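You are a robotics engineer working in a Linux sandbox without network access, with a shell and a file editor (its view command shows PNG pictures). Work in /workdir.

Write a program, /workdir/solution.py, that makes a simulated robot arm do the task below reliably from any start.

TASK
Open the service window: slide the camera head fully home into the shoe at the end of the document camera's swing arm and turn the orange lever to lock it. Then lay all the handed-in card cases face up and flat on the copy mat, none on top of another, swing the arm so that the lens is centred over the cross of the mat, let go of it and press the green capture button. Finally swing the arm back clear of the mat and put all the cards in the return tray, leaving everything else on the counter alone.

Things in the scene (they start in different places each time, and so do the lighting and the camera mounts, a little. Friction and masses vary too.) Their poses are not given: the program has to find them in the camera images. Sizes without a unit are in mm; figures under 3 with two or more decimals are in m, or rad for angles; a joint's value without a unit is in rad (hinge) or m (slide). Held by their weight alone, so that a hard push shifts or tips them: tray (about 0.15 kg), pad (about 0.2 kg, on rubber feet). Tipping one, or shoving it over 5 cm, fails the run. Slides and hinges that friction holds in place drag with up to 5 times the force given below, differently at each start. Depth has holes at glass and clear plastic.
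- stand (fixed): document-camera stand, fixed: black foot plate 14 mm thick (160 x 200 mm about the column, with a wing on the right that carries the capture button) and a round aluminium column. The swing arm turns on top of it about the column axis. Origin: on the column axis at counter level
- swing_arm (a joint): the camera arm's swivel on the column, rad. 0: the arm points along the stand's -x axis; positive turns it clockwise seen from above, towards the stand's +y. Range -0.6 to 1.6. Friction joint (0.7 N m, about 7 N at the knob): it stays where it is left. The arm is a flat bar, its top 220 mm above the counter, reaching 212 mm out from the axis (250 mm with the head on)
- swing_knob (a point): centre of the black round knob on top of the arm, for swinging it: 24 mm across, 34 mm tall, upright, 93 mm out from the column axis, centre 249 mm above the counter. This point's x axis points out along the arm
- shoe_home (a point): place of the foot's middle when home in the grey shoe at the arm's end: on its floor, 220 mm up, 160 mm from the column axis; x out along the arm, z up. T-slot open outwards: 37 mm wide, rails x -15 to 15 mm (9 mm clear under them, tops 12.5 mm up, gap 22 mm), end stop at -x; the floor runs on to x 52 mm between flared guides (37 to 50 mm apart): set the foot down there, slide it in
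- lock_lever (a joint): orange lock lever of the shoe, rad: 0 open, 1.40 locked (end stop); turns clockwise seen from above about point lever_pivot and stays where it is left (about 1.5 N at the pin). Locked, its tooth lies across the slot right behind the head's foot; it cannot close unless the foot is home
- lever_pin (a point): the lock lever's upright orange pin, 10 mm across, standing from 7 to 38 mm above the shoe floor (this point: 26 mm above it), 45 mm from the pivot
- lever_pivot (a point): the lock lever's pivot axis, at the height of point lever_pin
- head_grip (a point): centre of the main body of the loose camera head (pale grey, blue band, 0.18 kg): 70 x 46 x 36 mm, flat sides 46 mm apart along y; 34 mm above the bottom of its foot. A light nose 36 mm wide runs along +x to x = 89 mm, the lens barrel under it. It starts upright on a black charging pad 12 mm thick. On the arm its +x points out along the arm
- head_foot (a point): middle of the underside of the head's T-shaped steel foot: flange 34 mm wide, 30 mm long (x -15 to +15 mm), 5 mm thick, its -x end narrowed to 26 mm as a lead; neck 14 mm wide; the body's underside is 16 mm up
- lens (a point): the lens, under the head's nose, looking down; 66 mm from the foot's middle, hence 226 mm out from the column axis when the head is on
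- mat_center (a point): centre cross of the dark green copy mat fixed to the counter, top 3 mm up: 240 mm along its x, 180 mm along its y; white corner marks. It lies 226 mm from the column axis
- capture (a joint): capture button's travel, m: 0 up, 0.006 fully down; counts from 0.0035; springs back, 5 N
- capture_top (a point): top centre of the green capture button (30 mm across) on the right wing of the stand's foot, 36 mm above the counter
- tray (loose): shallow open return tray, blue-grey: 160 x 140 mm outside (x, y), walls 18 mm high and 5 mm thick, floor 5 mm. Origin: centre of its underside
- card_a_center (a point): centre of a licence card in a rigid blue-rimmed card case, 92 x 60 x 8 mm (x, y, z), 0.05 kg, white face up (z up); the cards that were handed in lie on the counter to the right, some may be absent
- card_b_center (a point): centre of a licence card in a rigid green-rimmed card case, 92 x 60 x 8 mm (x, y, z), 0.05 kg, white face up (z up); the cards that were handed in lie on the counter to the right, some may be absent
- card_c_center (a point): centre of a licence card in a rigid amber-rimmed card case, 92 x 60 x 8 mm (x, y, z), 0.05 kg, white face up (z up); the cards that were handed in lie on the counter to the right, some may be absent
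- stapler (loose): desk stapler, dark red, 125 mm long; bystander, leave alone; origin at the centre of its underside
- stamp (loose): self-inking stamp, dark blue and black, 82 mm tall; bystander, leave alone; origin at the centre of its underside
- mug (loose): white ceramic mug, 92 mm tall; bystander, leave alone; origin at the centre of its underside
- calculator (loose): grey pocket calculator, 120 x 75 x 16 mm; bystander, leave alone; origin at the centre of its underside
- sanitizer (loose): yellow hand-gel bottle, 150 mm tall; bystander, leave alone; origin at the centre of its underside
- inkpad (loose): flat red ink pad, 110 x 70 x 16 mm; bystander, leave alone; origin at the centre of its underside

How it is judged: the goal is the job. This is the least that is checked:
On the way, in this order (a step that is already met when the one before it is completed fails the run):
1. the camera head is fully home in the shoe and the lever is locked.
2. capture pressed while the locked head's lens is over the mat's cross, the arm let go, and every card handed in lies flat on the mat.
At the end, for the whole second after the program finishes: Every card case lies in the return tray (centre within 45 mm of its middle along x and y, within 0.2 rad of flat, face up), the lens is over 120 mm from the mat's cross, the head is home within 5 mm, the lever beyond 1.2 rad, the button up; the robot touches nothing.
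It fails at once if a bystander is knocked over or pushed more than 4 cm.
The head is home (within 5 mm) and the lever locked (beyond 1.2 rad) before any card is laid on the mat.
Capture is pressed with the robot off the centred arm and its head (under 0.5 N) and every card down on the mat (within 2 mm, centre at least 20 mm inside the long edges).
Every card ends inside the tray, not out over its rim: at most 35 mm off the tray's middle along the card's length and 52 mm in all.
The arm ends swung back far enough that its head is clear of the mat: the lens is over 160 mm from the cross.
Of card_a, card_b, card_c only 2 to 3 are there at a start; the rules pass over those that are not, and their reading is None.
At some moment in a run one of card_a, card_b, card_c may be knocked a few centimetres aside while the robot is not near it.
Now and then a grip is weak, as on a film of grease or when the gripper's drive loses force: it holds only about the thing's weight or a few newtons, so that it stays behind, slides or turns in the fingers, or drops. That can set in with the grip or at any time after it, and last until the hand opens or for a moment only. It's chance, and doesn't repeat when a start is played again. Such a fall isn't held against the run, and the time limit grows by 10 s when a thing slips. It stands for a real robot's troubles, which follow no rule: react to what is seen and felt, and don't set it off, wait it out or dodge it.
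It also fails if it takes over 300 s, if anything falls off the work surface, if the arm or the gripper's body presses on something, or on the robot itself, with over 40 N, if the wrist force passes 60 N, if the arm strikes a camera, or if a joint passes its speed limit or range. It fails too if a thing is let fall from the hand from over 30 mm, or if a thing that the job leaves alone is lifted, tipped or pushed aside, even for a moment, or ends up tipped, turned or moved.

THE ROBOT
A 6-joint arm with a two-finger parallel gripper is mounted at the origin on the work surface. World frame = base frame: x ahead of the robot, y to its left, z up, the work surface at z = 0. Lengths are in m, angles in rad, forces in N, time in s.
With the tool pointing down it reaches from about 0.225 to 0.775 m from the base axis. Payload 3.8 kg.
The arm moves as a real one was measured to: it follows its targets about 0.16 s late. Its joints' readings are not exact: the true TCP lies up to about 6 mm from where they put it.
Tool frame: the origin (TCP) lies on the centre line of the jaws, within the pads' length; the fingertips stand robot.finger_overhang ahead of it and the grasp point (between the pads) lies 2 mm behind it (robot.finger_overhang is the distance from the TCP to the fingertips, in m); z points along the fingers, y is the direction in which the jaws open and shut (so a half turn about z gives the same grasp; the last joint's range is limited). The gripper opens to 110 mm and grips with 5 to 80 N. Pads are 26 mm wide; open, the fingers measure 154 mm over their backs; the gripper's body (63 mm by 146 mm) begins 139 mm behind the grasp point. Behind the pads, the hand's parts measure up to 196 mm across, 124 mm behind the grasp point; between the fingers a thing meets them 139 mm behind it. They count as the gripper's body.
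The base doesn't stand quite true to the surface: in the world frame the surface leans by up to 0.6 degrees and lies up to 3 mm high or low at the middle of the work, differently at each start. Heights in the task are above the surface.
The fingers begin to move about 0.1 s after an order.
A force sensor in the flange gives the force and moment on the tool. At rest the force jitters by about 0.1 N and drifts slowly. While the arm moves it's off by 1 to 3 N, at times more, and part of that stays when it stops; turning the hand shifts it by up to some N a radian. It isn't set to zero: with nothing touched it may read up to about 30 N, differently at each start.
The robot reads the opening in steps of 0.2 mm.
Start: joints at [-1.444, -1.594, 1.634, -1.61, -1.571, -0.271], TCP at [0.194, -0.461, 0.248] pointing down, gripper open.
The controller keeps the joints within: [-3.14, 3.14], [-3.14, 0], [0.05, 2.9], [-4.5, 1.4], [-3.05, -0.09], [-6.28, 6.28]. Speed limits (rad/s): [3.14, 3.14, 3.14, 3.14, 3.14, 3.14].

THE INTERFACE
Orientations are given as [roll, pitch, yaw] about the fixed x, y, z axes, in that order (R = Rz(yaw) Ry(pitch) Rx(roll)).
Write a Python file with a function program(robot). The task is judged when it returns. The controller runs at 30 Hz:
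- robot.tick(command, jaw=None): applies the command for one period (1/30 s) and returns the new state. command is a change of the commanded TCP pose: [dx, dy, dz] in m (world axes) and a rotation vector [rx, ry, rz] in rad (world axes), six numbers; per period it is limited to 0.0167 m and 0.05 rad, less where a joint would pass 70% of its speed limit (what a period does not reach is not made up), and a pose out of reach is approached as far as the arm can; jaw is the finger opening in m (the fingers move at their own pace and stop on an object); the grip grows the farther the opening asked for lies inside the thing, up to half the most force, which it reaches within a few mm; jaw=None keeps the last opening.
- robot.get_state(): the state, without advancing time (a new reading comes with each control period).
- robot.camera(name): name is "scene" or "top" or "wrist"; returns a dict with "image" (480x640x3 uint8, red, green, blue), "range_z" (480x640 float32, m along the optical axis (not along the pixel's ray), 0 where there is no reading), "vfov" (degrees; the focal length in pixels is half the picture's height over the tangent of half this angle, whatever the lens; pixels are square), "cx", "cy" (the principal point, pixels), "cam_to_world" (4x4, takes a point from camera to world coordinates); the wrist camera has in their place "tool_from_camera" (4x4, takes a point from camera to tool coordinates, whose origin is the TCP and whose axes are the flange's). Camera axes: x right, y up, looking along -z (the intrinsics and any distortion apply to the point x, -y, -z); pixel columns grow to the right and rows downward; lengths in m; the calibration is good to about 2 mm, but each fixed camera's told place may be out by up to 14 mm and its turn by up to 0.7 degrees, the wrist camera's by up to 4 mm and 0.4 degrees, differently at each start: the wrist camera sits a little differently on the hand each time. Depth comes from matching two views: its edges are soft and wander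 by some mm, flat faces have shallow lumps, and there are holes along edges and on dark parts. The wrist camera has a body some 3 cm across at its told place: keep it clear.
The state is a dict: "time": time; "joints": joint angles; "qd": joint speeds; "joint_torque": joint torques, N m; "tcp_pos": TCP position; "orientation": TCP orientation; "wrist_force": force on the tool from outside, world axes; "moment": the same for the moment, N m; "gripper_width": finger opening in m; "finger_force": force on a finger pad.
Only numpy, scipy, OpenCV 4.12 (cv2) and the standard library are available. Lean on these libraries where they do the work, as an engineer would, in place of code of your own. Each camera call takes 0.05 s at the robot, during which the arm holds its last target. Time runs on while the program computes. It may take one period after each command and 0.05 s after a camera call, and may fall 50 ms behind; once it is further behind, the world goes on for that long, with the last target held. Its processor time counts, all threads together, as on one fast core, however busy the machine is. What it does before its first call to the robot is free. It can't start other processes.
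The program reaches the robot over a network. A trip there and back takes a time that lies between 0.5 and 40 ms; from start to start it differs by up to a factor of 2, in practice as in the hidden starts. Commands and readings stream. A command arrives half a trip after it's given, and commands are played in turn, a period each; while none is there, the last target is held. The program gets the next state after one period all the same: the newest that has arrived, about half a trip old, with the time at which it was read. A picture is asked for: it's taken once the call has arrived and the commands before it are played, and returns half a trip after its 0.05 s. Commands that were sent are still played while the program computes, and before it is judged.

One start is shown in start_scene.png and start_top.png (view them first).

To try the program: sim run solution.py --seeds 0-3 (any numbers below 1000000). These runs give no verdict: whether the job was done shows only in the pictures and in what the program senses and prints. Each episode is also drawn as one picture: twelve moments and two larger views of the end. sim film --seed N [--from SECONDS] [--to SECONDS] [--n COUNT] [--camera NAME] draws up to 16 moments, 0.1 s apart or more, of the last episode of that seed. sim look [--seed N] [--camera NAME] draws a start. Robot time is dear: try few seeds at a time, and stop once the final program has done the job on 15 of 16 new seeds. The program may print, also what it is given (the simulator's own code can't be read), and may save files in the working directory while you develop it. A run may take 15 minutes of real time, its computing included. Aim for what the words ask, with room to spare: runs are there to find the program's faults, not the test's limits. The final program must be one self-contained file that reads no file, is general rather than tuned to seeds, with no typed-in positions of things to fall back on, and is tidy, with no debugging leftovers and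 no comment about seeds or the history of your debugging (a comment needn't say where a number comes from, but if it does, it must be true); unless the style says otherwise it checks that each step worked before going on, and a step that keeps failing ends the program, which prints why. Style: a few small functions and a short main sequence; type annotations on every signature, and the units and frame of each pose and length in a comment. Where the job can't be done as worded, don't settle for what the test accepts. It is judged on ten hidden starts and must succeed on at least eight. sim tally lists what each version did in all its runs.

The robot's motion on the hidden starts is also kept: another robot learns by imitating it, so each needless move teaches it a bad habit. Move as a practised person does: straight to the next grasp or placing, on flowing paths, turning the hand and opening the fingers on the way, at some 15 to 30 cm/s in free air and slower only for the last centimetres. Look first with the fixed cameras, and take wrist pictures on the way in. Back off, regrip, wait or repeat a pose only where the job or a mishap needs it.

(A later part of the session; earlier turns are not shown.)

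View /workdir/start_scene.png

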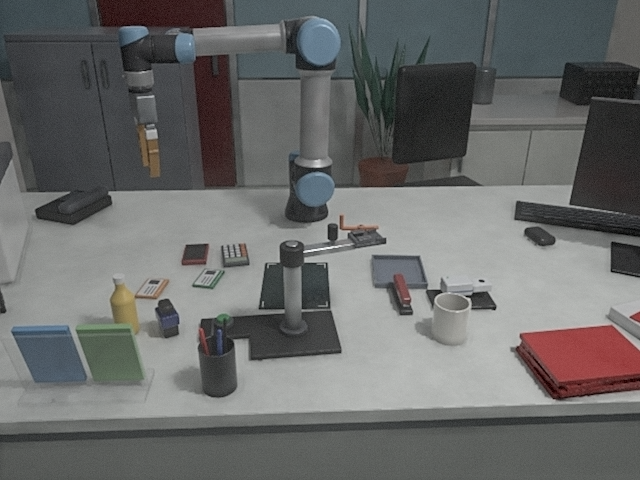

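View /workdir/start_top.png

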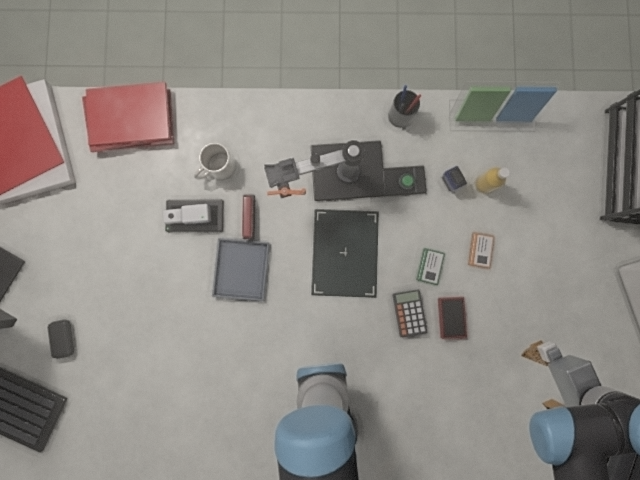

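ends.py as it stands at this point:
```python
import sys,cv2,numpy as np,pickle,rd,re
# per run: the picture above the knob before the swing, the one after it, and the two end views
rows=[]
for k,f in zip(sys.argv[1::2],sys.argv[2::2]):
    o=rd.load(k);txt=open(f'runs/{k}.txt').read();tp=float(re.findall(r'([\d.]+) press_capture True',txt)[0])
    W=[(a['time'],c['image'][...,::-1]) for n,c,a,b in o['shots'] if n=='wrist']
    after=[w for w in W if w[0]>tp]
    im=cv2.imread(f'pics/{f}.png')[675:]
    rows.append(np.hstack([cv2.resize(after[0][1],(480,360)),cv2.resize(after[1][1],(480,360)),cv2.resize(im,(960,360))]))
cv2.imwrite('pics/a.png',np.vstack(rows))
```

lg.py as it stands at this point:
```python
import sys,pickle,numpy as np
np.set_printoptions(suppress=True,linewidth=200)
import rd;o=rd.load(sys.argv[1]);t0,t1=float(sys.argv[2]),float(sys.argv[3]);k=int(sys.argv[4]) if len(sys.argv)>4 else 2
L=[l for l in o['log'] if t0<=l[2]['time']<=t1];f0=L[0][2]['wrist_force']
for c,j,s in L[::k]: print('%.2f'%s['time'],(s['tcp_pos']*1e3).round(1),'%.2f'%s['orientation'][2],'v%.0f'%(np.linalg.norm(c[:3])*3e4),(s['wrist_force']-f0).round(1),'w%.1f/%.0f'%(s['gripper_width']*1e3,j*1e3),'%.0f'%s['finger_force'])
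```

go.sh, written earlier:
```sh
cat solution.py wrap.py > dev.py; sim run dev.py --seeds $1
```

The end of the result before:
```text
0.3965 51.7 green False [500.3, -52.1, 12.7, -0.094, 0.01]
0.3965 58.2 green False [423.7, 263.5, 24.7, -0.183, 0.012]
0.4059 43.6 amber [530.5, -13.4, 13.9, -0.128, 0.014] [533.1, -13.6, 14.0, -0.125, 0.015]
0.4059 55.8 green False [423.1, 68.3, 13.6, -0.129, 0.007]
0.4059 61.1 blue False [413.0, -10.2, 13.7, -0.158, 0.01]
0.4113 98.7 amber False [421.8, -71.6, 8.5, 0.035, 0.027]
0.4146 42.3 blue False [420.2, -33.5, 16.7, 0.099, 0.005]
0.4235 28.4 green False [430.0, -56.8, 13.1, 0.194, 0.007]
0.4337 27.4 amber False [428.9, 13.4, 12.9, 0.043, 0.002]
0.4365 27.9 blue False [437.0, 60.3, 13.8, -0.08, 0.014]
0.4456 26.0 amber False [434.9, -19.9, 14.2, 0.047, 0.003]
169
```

```bash
cd /workdir && md5sum solution.py && sh go.sh 107-110
```

```text
d4e91073e0d9e86134934be91bdb5fa9  solution.py
seed 107: ran (67.32 s, 0.9 s of it while the program computed)
  peaks (forces smoothed over 0.04 s; joint_speed as a share of its limit): {'wrist_N': 25.25, 'joint_speed': 0.42}
  printed:
    Trying again: the grip went weak
    Trying again: no firm grip on the blue card
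    Done: the cards are copied and in the tray.
    KEY 0.4040 ['MISHAP the grip went weak', '[-3.3, 0.9, -0.6, 0.003, 0.003]', '1.4', 'lens off 0.3 mm', 'lens off -3.9 mm'] ['  6.04 carry_head MISHAP the grip went weak', '  6.04 mount_head MISHAP the grip went weak', ' 51.66 move_card MISHAP no firm grip on the blue card'] ["24.96('blue',", "31.67('amber',", '51.66MISHAP', "57.50('blue',", "64.47('amber',"]
seed 108: ran (60.29 s, 0.48 s of it while the program computed)
  peaks (forces smoothed over 0.04 s; joint_speed as a share of its limit): {'wrist_N': 22.29, 'joint_speed': 0.42}
  printed:
    Done: the cards are copied and in the tray.
    KEY 0.4199 ['[-1.4, 0.9, 0.1, 0.007, 0.003]', '1.4', 'lens off 0.5 mm', 'lens off 1.7 mm'] [] ["21.48('green',", "28.28('blue',", "50.70('green',", "57.42('blue',"]
seed 109: ran (75.96 s, 1.12 s of it while the program computed)
  peaks (forces smoothed over 0.04 s; joint_speed as a share of its limit): {'wrist_N': 20.96, 'joint_speed': 0.4}
  printed:
    Trying again: the thing slipped out of the fingers
    Done: the cards are copied and in the tray.
    KEY 0.4088 ['[-1.7, 1.7, 0.2, -0.0, 0.007]', '1.4', 'lens off 0.2 mm', 'lens off 0.8 mm'] [' 25.86 move_card MISHAP the thing slipped out of the fingers'] ["21.88('green',", '25.86MISHAP', "31.11('amber',", "38.25('blue',", "61.05('blue',", "66.88('green',", "73.08('amber',"]
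seed 110: ran (74.05 s, 1.18 s of it while the program computed)
  peaks (forces smoothed over 0.04 s; joint_speed as a share of its limit): {'wrist_N': 24.84, 'joint_speed': 0.52}
  printed:
    Done: the cards are copied and in the tray.
    KEY 0.3940 ['[-1.8, 0.6, 0.0, 0.006, 0.003]', '1.42', 'lens off 0.8 mm', 'lens off -1.6 mm'] [] ["21.77('amber',", "27.74('green',", "34.48('blue',", "57.14('blue',", "64.50('amber',", "71.20('green',"]
seed 107 drawn, picture: /workdir/pics/film_60_107.png
seed 108 drawn, picture: /workdir/pics/film_60_108.png
seed 109 drawn, picture: /workdir/pics/film_60_109.png
seed 110 drawn, picture: /workdir/pics/film_60_110.png
4 run
```

```bash
cd /workdir && python3 ends.py 0.4040 film_60_107 0.4199 film_60_108 0.4088 film_60_109 0.3940 film_60_110; python3 lg.py 0.4040 50.6 51.7 2; python3 lg.py 0.4088 24.8 25.9 2; sim tally | tail -4; sh go.sh 111-114
```

View /workdir/pics/a.png

```text
50.72 [424.1 -41.2  27.1] 0.20 v0 [0. 0. 0.] w62.6/56 0
50.78 [424.1 -41.3  26.8] 0.20 v0 [-0.3  0.1  0.9] w57.7/56 5
50.85 [424.2 -41.3  26.7] 0.20 v0 [-0.6  0.4  1.8] w56.6/56 9
50.92 [424.2 -41.3  26.7] 0.20 v0 [-0.7  0.6  2. ] w56.3/56 10
50.98 [424.2 -41.3  26.7] 0.20 v0 [-0.7  0.2  2.3] w56.3/56 10
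51.05 [424.2 -41.3  26.7] 0.20 v0 [-0.8  0.1  2.5] w56.3/56 10
51.12 [424.2 -41.3  26.7] 0.20 v0 [-0.8  0.   2.3] w56.3/56 10
51.18 [424.2 -41.3  26.7] 0.20 v0 [-0.7  0.4  2.5] w56.3/56 10
51.25 [424.2 -41.3  26.7] 0.20 v0 [-0.8 -0.   2.5] w56.3/56 10
51.32 [424.2 -41.3  26.7] 0.20 v0 [-0.8 -0.1  2.2] w56.3/56 10
51.38 [424.2 -41.3  26.7] 0.20 v0 [-0.8  0.3  2.4] w56.3/74 10
51.45 [424.2 -41.3  26.7] 0.20 v0 [-0.9  0.   2.2] w56.3/74 10
51.52 [424.2 -41.3  26.7] 0.20 v0 [-0.3 -0.3 -0.1] w63.0/74 0
24.82 [ 436.9 -281.9   30.3] -0.01 v6 [0. 0. 0.] w76.0/76 0
24.98 [ 436.7 -281.9   25.7] -0.01 v0 [0.7 0.1 0.4] w73.0/56 0
25.05 [ 436.7 -281.9   25.1] -0.01 v0 [ 0.4 -0.7  0.8] w60.6/56 0
25.12 [ 436.7 -282.    25. ] -0.01 v0 [-0.8  1.   4.3] w57.4/56 30
25.18 [ 436.8 -282.    25. ] -0.01 v6 [-0.5  1.   4.5] w57.1/56 40
25.25 [ 436.8 -282.1   25. ] -0.01 v30 [-0.9  1.   4.4] w57.1/56 40
25.32 [ 436.7 -282.    25. ] -0.01 v71 [ 0.3  0.1 -0.1] w58.6/56 5
25.38 [ 436.6 -281.9   25.8] -0.01 v112 [ 0.3  0.4 -0.2] w59.5/56 1
25.45 [ 436.6 -281.8   28.3] -0.01 v137 [ 0.4 -0.7 -1.1] w59.4/56 1
25.52 [ 436.6 -281.8   33. ] -0.01 v141 [ 0.1  0.3 -0.6] w57.5/56 0
25.58 [ 436.6 -281.9   39.7] -0.01 v130 [-0.6  0.3  0. ] w56.3/74 0
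25.65 [ 436.8 -281.8   47.8] -0.01 v114 [-0.2  0.2 -0.2] w56.2/74 0
25.72 [ 436.7 -281.2   56.3] -0.01 v97 [ 0.1 -0.6  0.9] w59.1/74 0
version 19, dev.py: 1 runs, on seeds 100; peak wrist force 20 N, highest fall 0 mm, largest shift of a thing to be left alone 0 mm
version 20, dev.py: 4 runs, on seeds 103-106; peak wrist force 21 N, highest fall 0 mm, largest shift of a thing to be left alone 0 mm
version 21, dev.py: 4 runs, on seeds 107-110; peak wrist force 25 N, highest fall 0 mm, largest shift of a thing to be left alone 0 mm
The program as it stands hasn't run.
seed 111: ran (75.53 s, 1.28 s of it while the program computed)
  peaks (forces smoothed over 0.04 s; joint_speed as a share of its limit): {'wrist_N': 18.66, 'joint_speed': 0.41}
  printed:
    Trying again: the thing slipped out of the fingers
    Done: the cards are copied and in the tray.
    KEY 0.4410 ['[-1.7, 0.3, 0.0, 0.007, 0.003]', '1.4', 'lens off 1.2 mm', 'lens off -1.3 mm'] [' 60.94 move_card MISHAP the thing slipped out of the fingers'] ["21.68('amber',", "28.20('blue',", "34.93('green',", "57.38('green',", '60.94MISHAP', "66.12('amber',", "72.67('blue',"]
seed 112: ran (61.21 s, 0.47 s of it while the program computed)
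  peaks (forces smoothed over 0.04 s; joint_speed as a share of its limit): {'wrist_N': 19.25, 'joint_speed': 0.39}
  printed:
    Done: the cards are copied and in the tray.
    KEY 0.3894 ['[-2.3, 1.9, 0.1, 0.013, 0.002]', '1.4', 'lens off 1.2 mm', 'lens off 0.5 mm'] [] ["22.31('blue',", "29.86('green',", "52.06('blue',", "58.37('green',"]
seed 113: ran (72.38 s, 0.67 s of it while the program computed)
  peaks (forces smoothed over 0.04 s; joint_speed as a share of its limit): {'wrist_N': 17.67, 'joint_speed': 0.4}
  printed:
    Done: the cards are copied and in the tray.
    KEY 0.4167 ['[-1.1, 2.0, 0.2, -0.002, 0.004]', '1.42', 'lens off 0.3 mm', 'lens off 0.7 mm'] [] ["22.27('amber',", "28.67('green',", "35.62('blue',", "57.99('blue',", "63.52('amber',", "69.55('green',"]
seed 114: ran (60.04 s, 0.49 s of it while the program computed)
  peaks (forces smoothed over 0.04 s; joint_speed as a share of its limit): {'wrist_N': 25.73, 'joint_speed': 0.42}
  printed:
    Done: the cards are copied and in the tray.
    KEY 0.4226 ['[-2.0, 0.4, -0.1, 0.001, 0.003]', '1.4', 'lens off 1.4 mm', 'lens off 0.9 mm'] [] ["20.98('amber',", "27.93('green',", "50.19('amber',", "57.16('green',"]
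seed 111 drawn, picture: /workdir/pics/film_64_111.png
seed 112 drawn, picture: /workdir/pics/film_64_112.png
seed 113 drawn, picture: /workdir/pics/film_64_113.png
seed 114 drawn, picture: /workdir/pics/film_64_114.png
4 run
```

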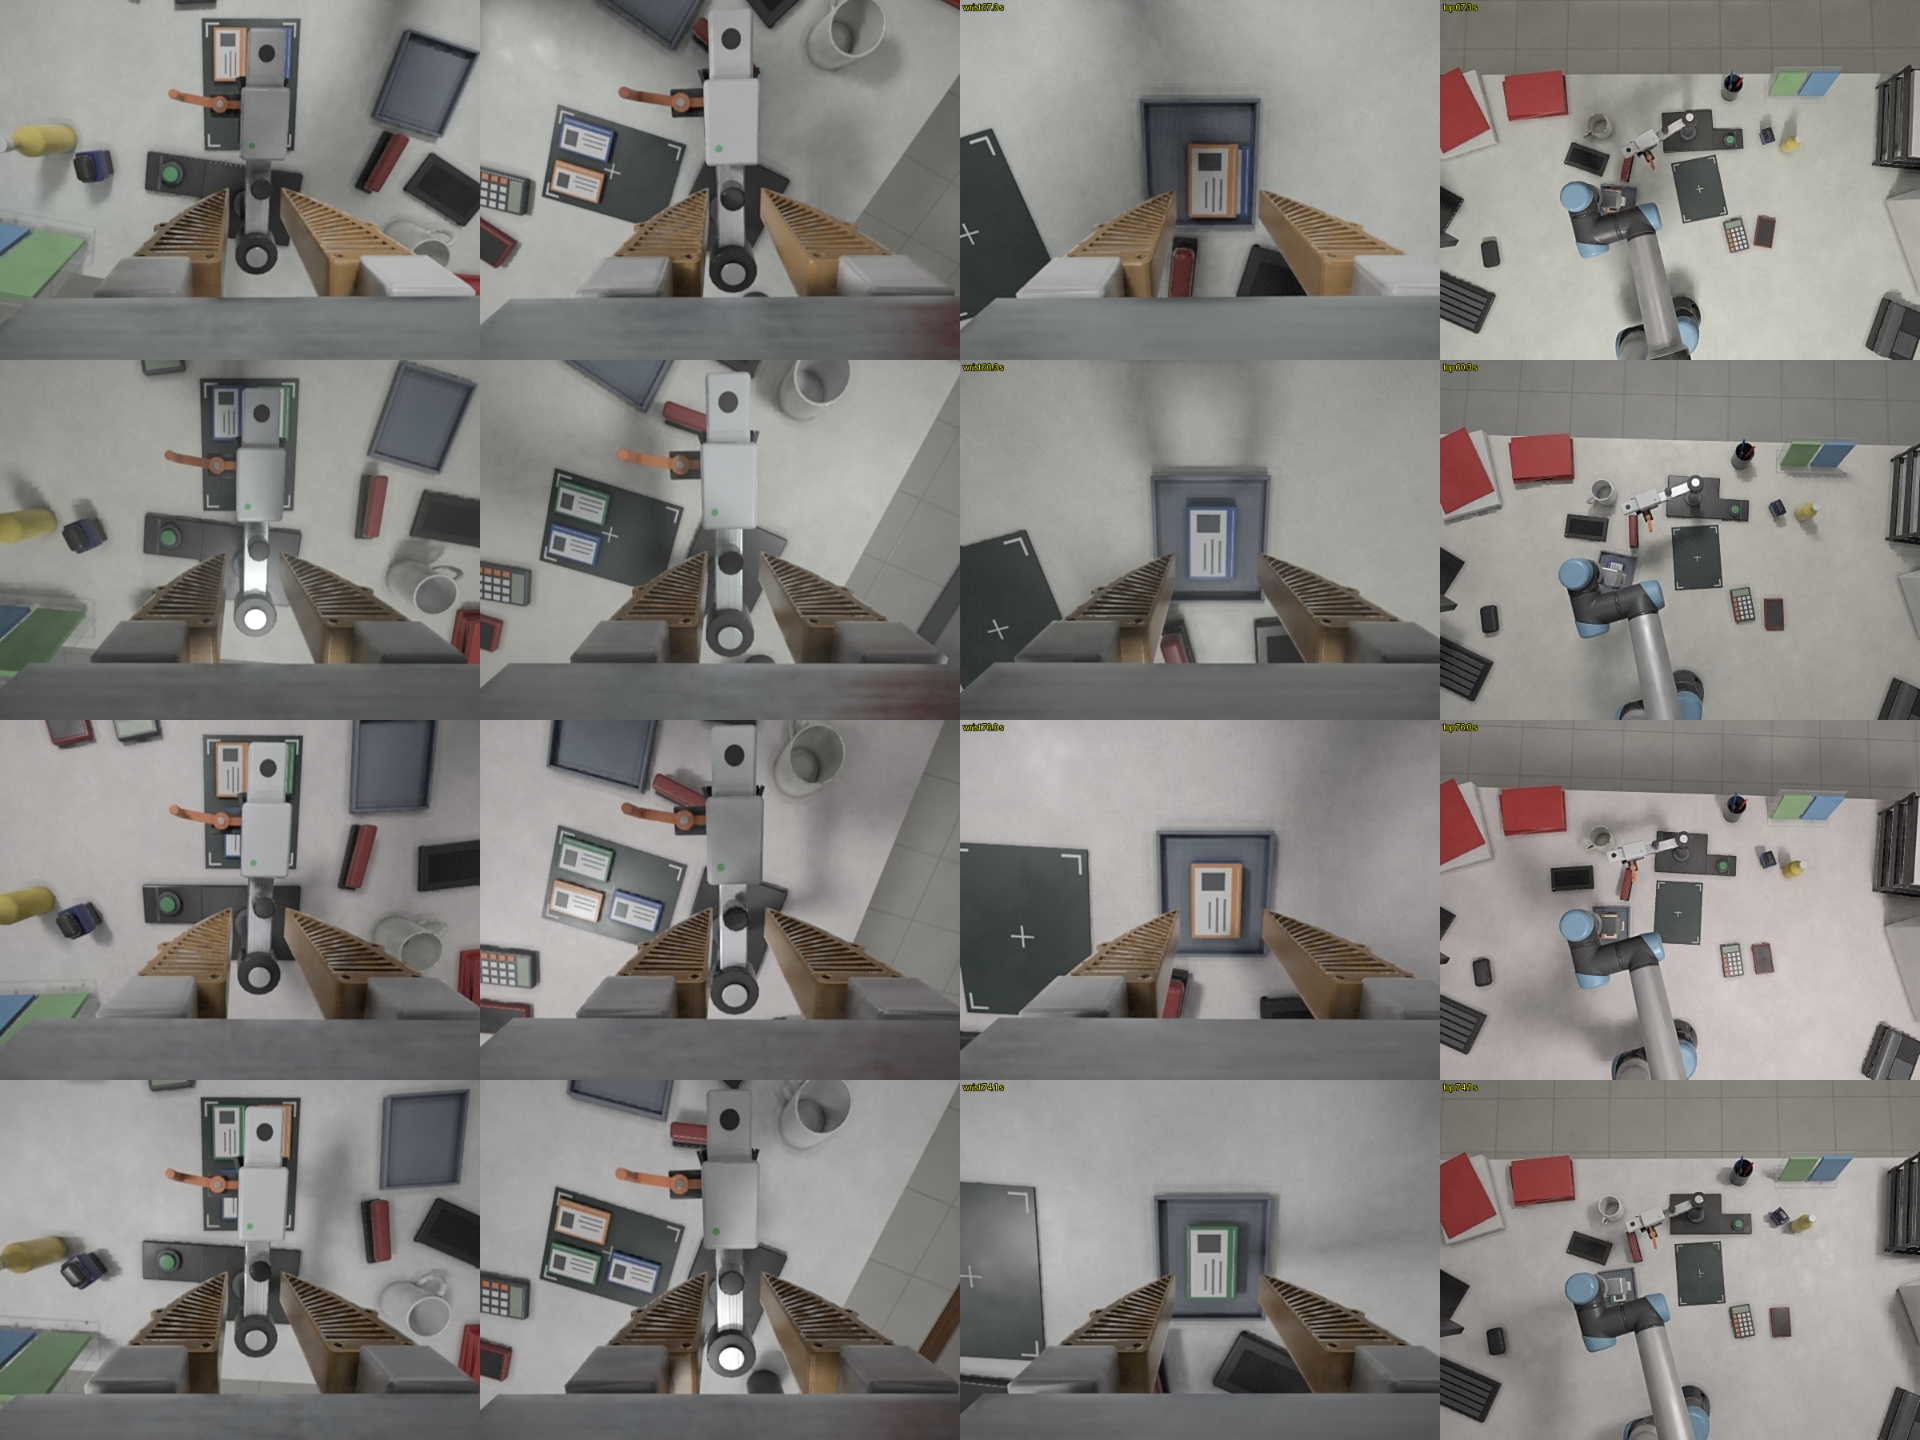

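```bash
cd /workdir && python3 ends.py 0.4410 film_64_111 0.3894 film_64_112 0.4167 film_64_113 0.4226 film_64_114; python3 - <<'E'
import glob,pickle,numpy as np
for fn in sorted(glob.glob('runs/*.log')):
    L=pickle.load(open(fn,'rb'));out=[];seg=[]
    for c,j,s in L:
        if abs(j-.056)<1e-6: seg.append((s['finger_force'],s['gripper_width']*1e3))
        elif seg:
            a=np.array(seg);out.append('%.0f/%.0f/%.0f w%.1f n%d'%(a[min(9,len(a)-1),0],np.median(a[:,0]),a[min(9,len(a)-1):,0].min(),np.median(a[:,1]),len(a)));seg=[]
    if out: print(fn[5:11],' | '.join(out))
E
```

View /workdir/pics/a.png

```text
0.3894 40/40/40 w57.1 n101 | 40/40/40 w57.1 n106 | 37/37/37 w56.9 n82 | 40/40/40 w57.1 n91
0.3940 38/38/38 w56.9 n92 | 40/40/40 w56.9 n79 | 40/40/40 w56.9 n98 | 15/13/13 w56.8 n98 | 17/17/17 w56.5 n96
0.3965 40/40/40 w56.9 n94 | 40/40/40 w56.9 n96 | 40/40/40 w56.9 n87 | 40/40/40 w56.9 n94
0.3966 40/40/40 w57.1 n97 | 40/40/40 w57.1 n104 | 40/40/40 w56.9 n80 | 5/4/1 w57.8 n15 | 19/19/19 w56.5 n92
0.4040 13/12/12 w56.3 n91 | 13/12/12 w56.3 n93 | 10/10/10 w56.3 n21 | 12/12/12 w56.3 n93 | 12/12/12 w56.3 n105
0.4088 40/40/40 w57.1 n98 | 40/1/0 w58.6 n19 | 21/21/21 w56.5 n87 | 19/19/19 w56.5 n103 | 17/17/17 w56.5 n91 | 19/19/19 w56.5 n82 | 19/19/19 w56.5 n90
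0.4113 18/18/18 w56.5 n85 | 19/19/19 w56.5 n113 | 19/19/19 w56.5 n107 | 18/18/18 w56.5 n102
0.4146 40/40/40 w56.9 n95 | 39/39/39 w56.9 n85 | 40/40/40 w56.9 n102 | 35/35/35 w56.8 n88 | 40/40/40 w56.9 n81 | 39/39/39 w56.9 n89
0.4167 20/20/20 w56.5 n99 | 20/20/20 w56.5 n88 | 19/19/19 w56.5 n102 | 18/17/17 w56.5 n91 | 20/19/19 w56.5 n82 | 19/19/19 w56.5 n90
0.4199 40/40/40 w57.1 n90 | 40/40/40 w57.2 n95 | 40/40/40 w56.9 n87 | 40/40/40 w57.1 n97
0.4226 40/40/40 w56.9 n87 | 40/40/40 w57.1 n98 | 37/37/37 w56.9 n92 | 40/40/40 w56.9 n102
0.4337 17/17/17 w56.5 n95 | 18/18/18 w56.5 n97 | 14/13/13 w56.3 n88 | 18/2/0 w59.1 n19 | 19/19/19 w56.5 n97
0.4365 36/36/36 w56.8 n98 | 39/39/39 w56.9 n101 | 38/38/38 w56.9 n85 | 39/39/39 w56.9 n89
0.4410 40/40/40 w56.9 n92 | 40/40/40 w57.1 n87 | 40/40/40 w57.1 n97 | 39/39/39 w56.9 n97 | 15/4/0 w58.4 n17 | 20/20/20 w56.5 n87 | 19/18/18 w56.5 n97
```

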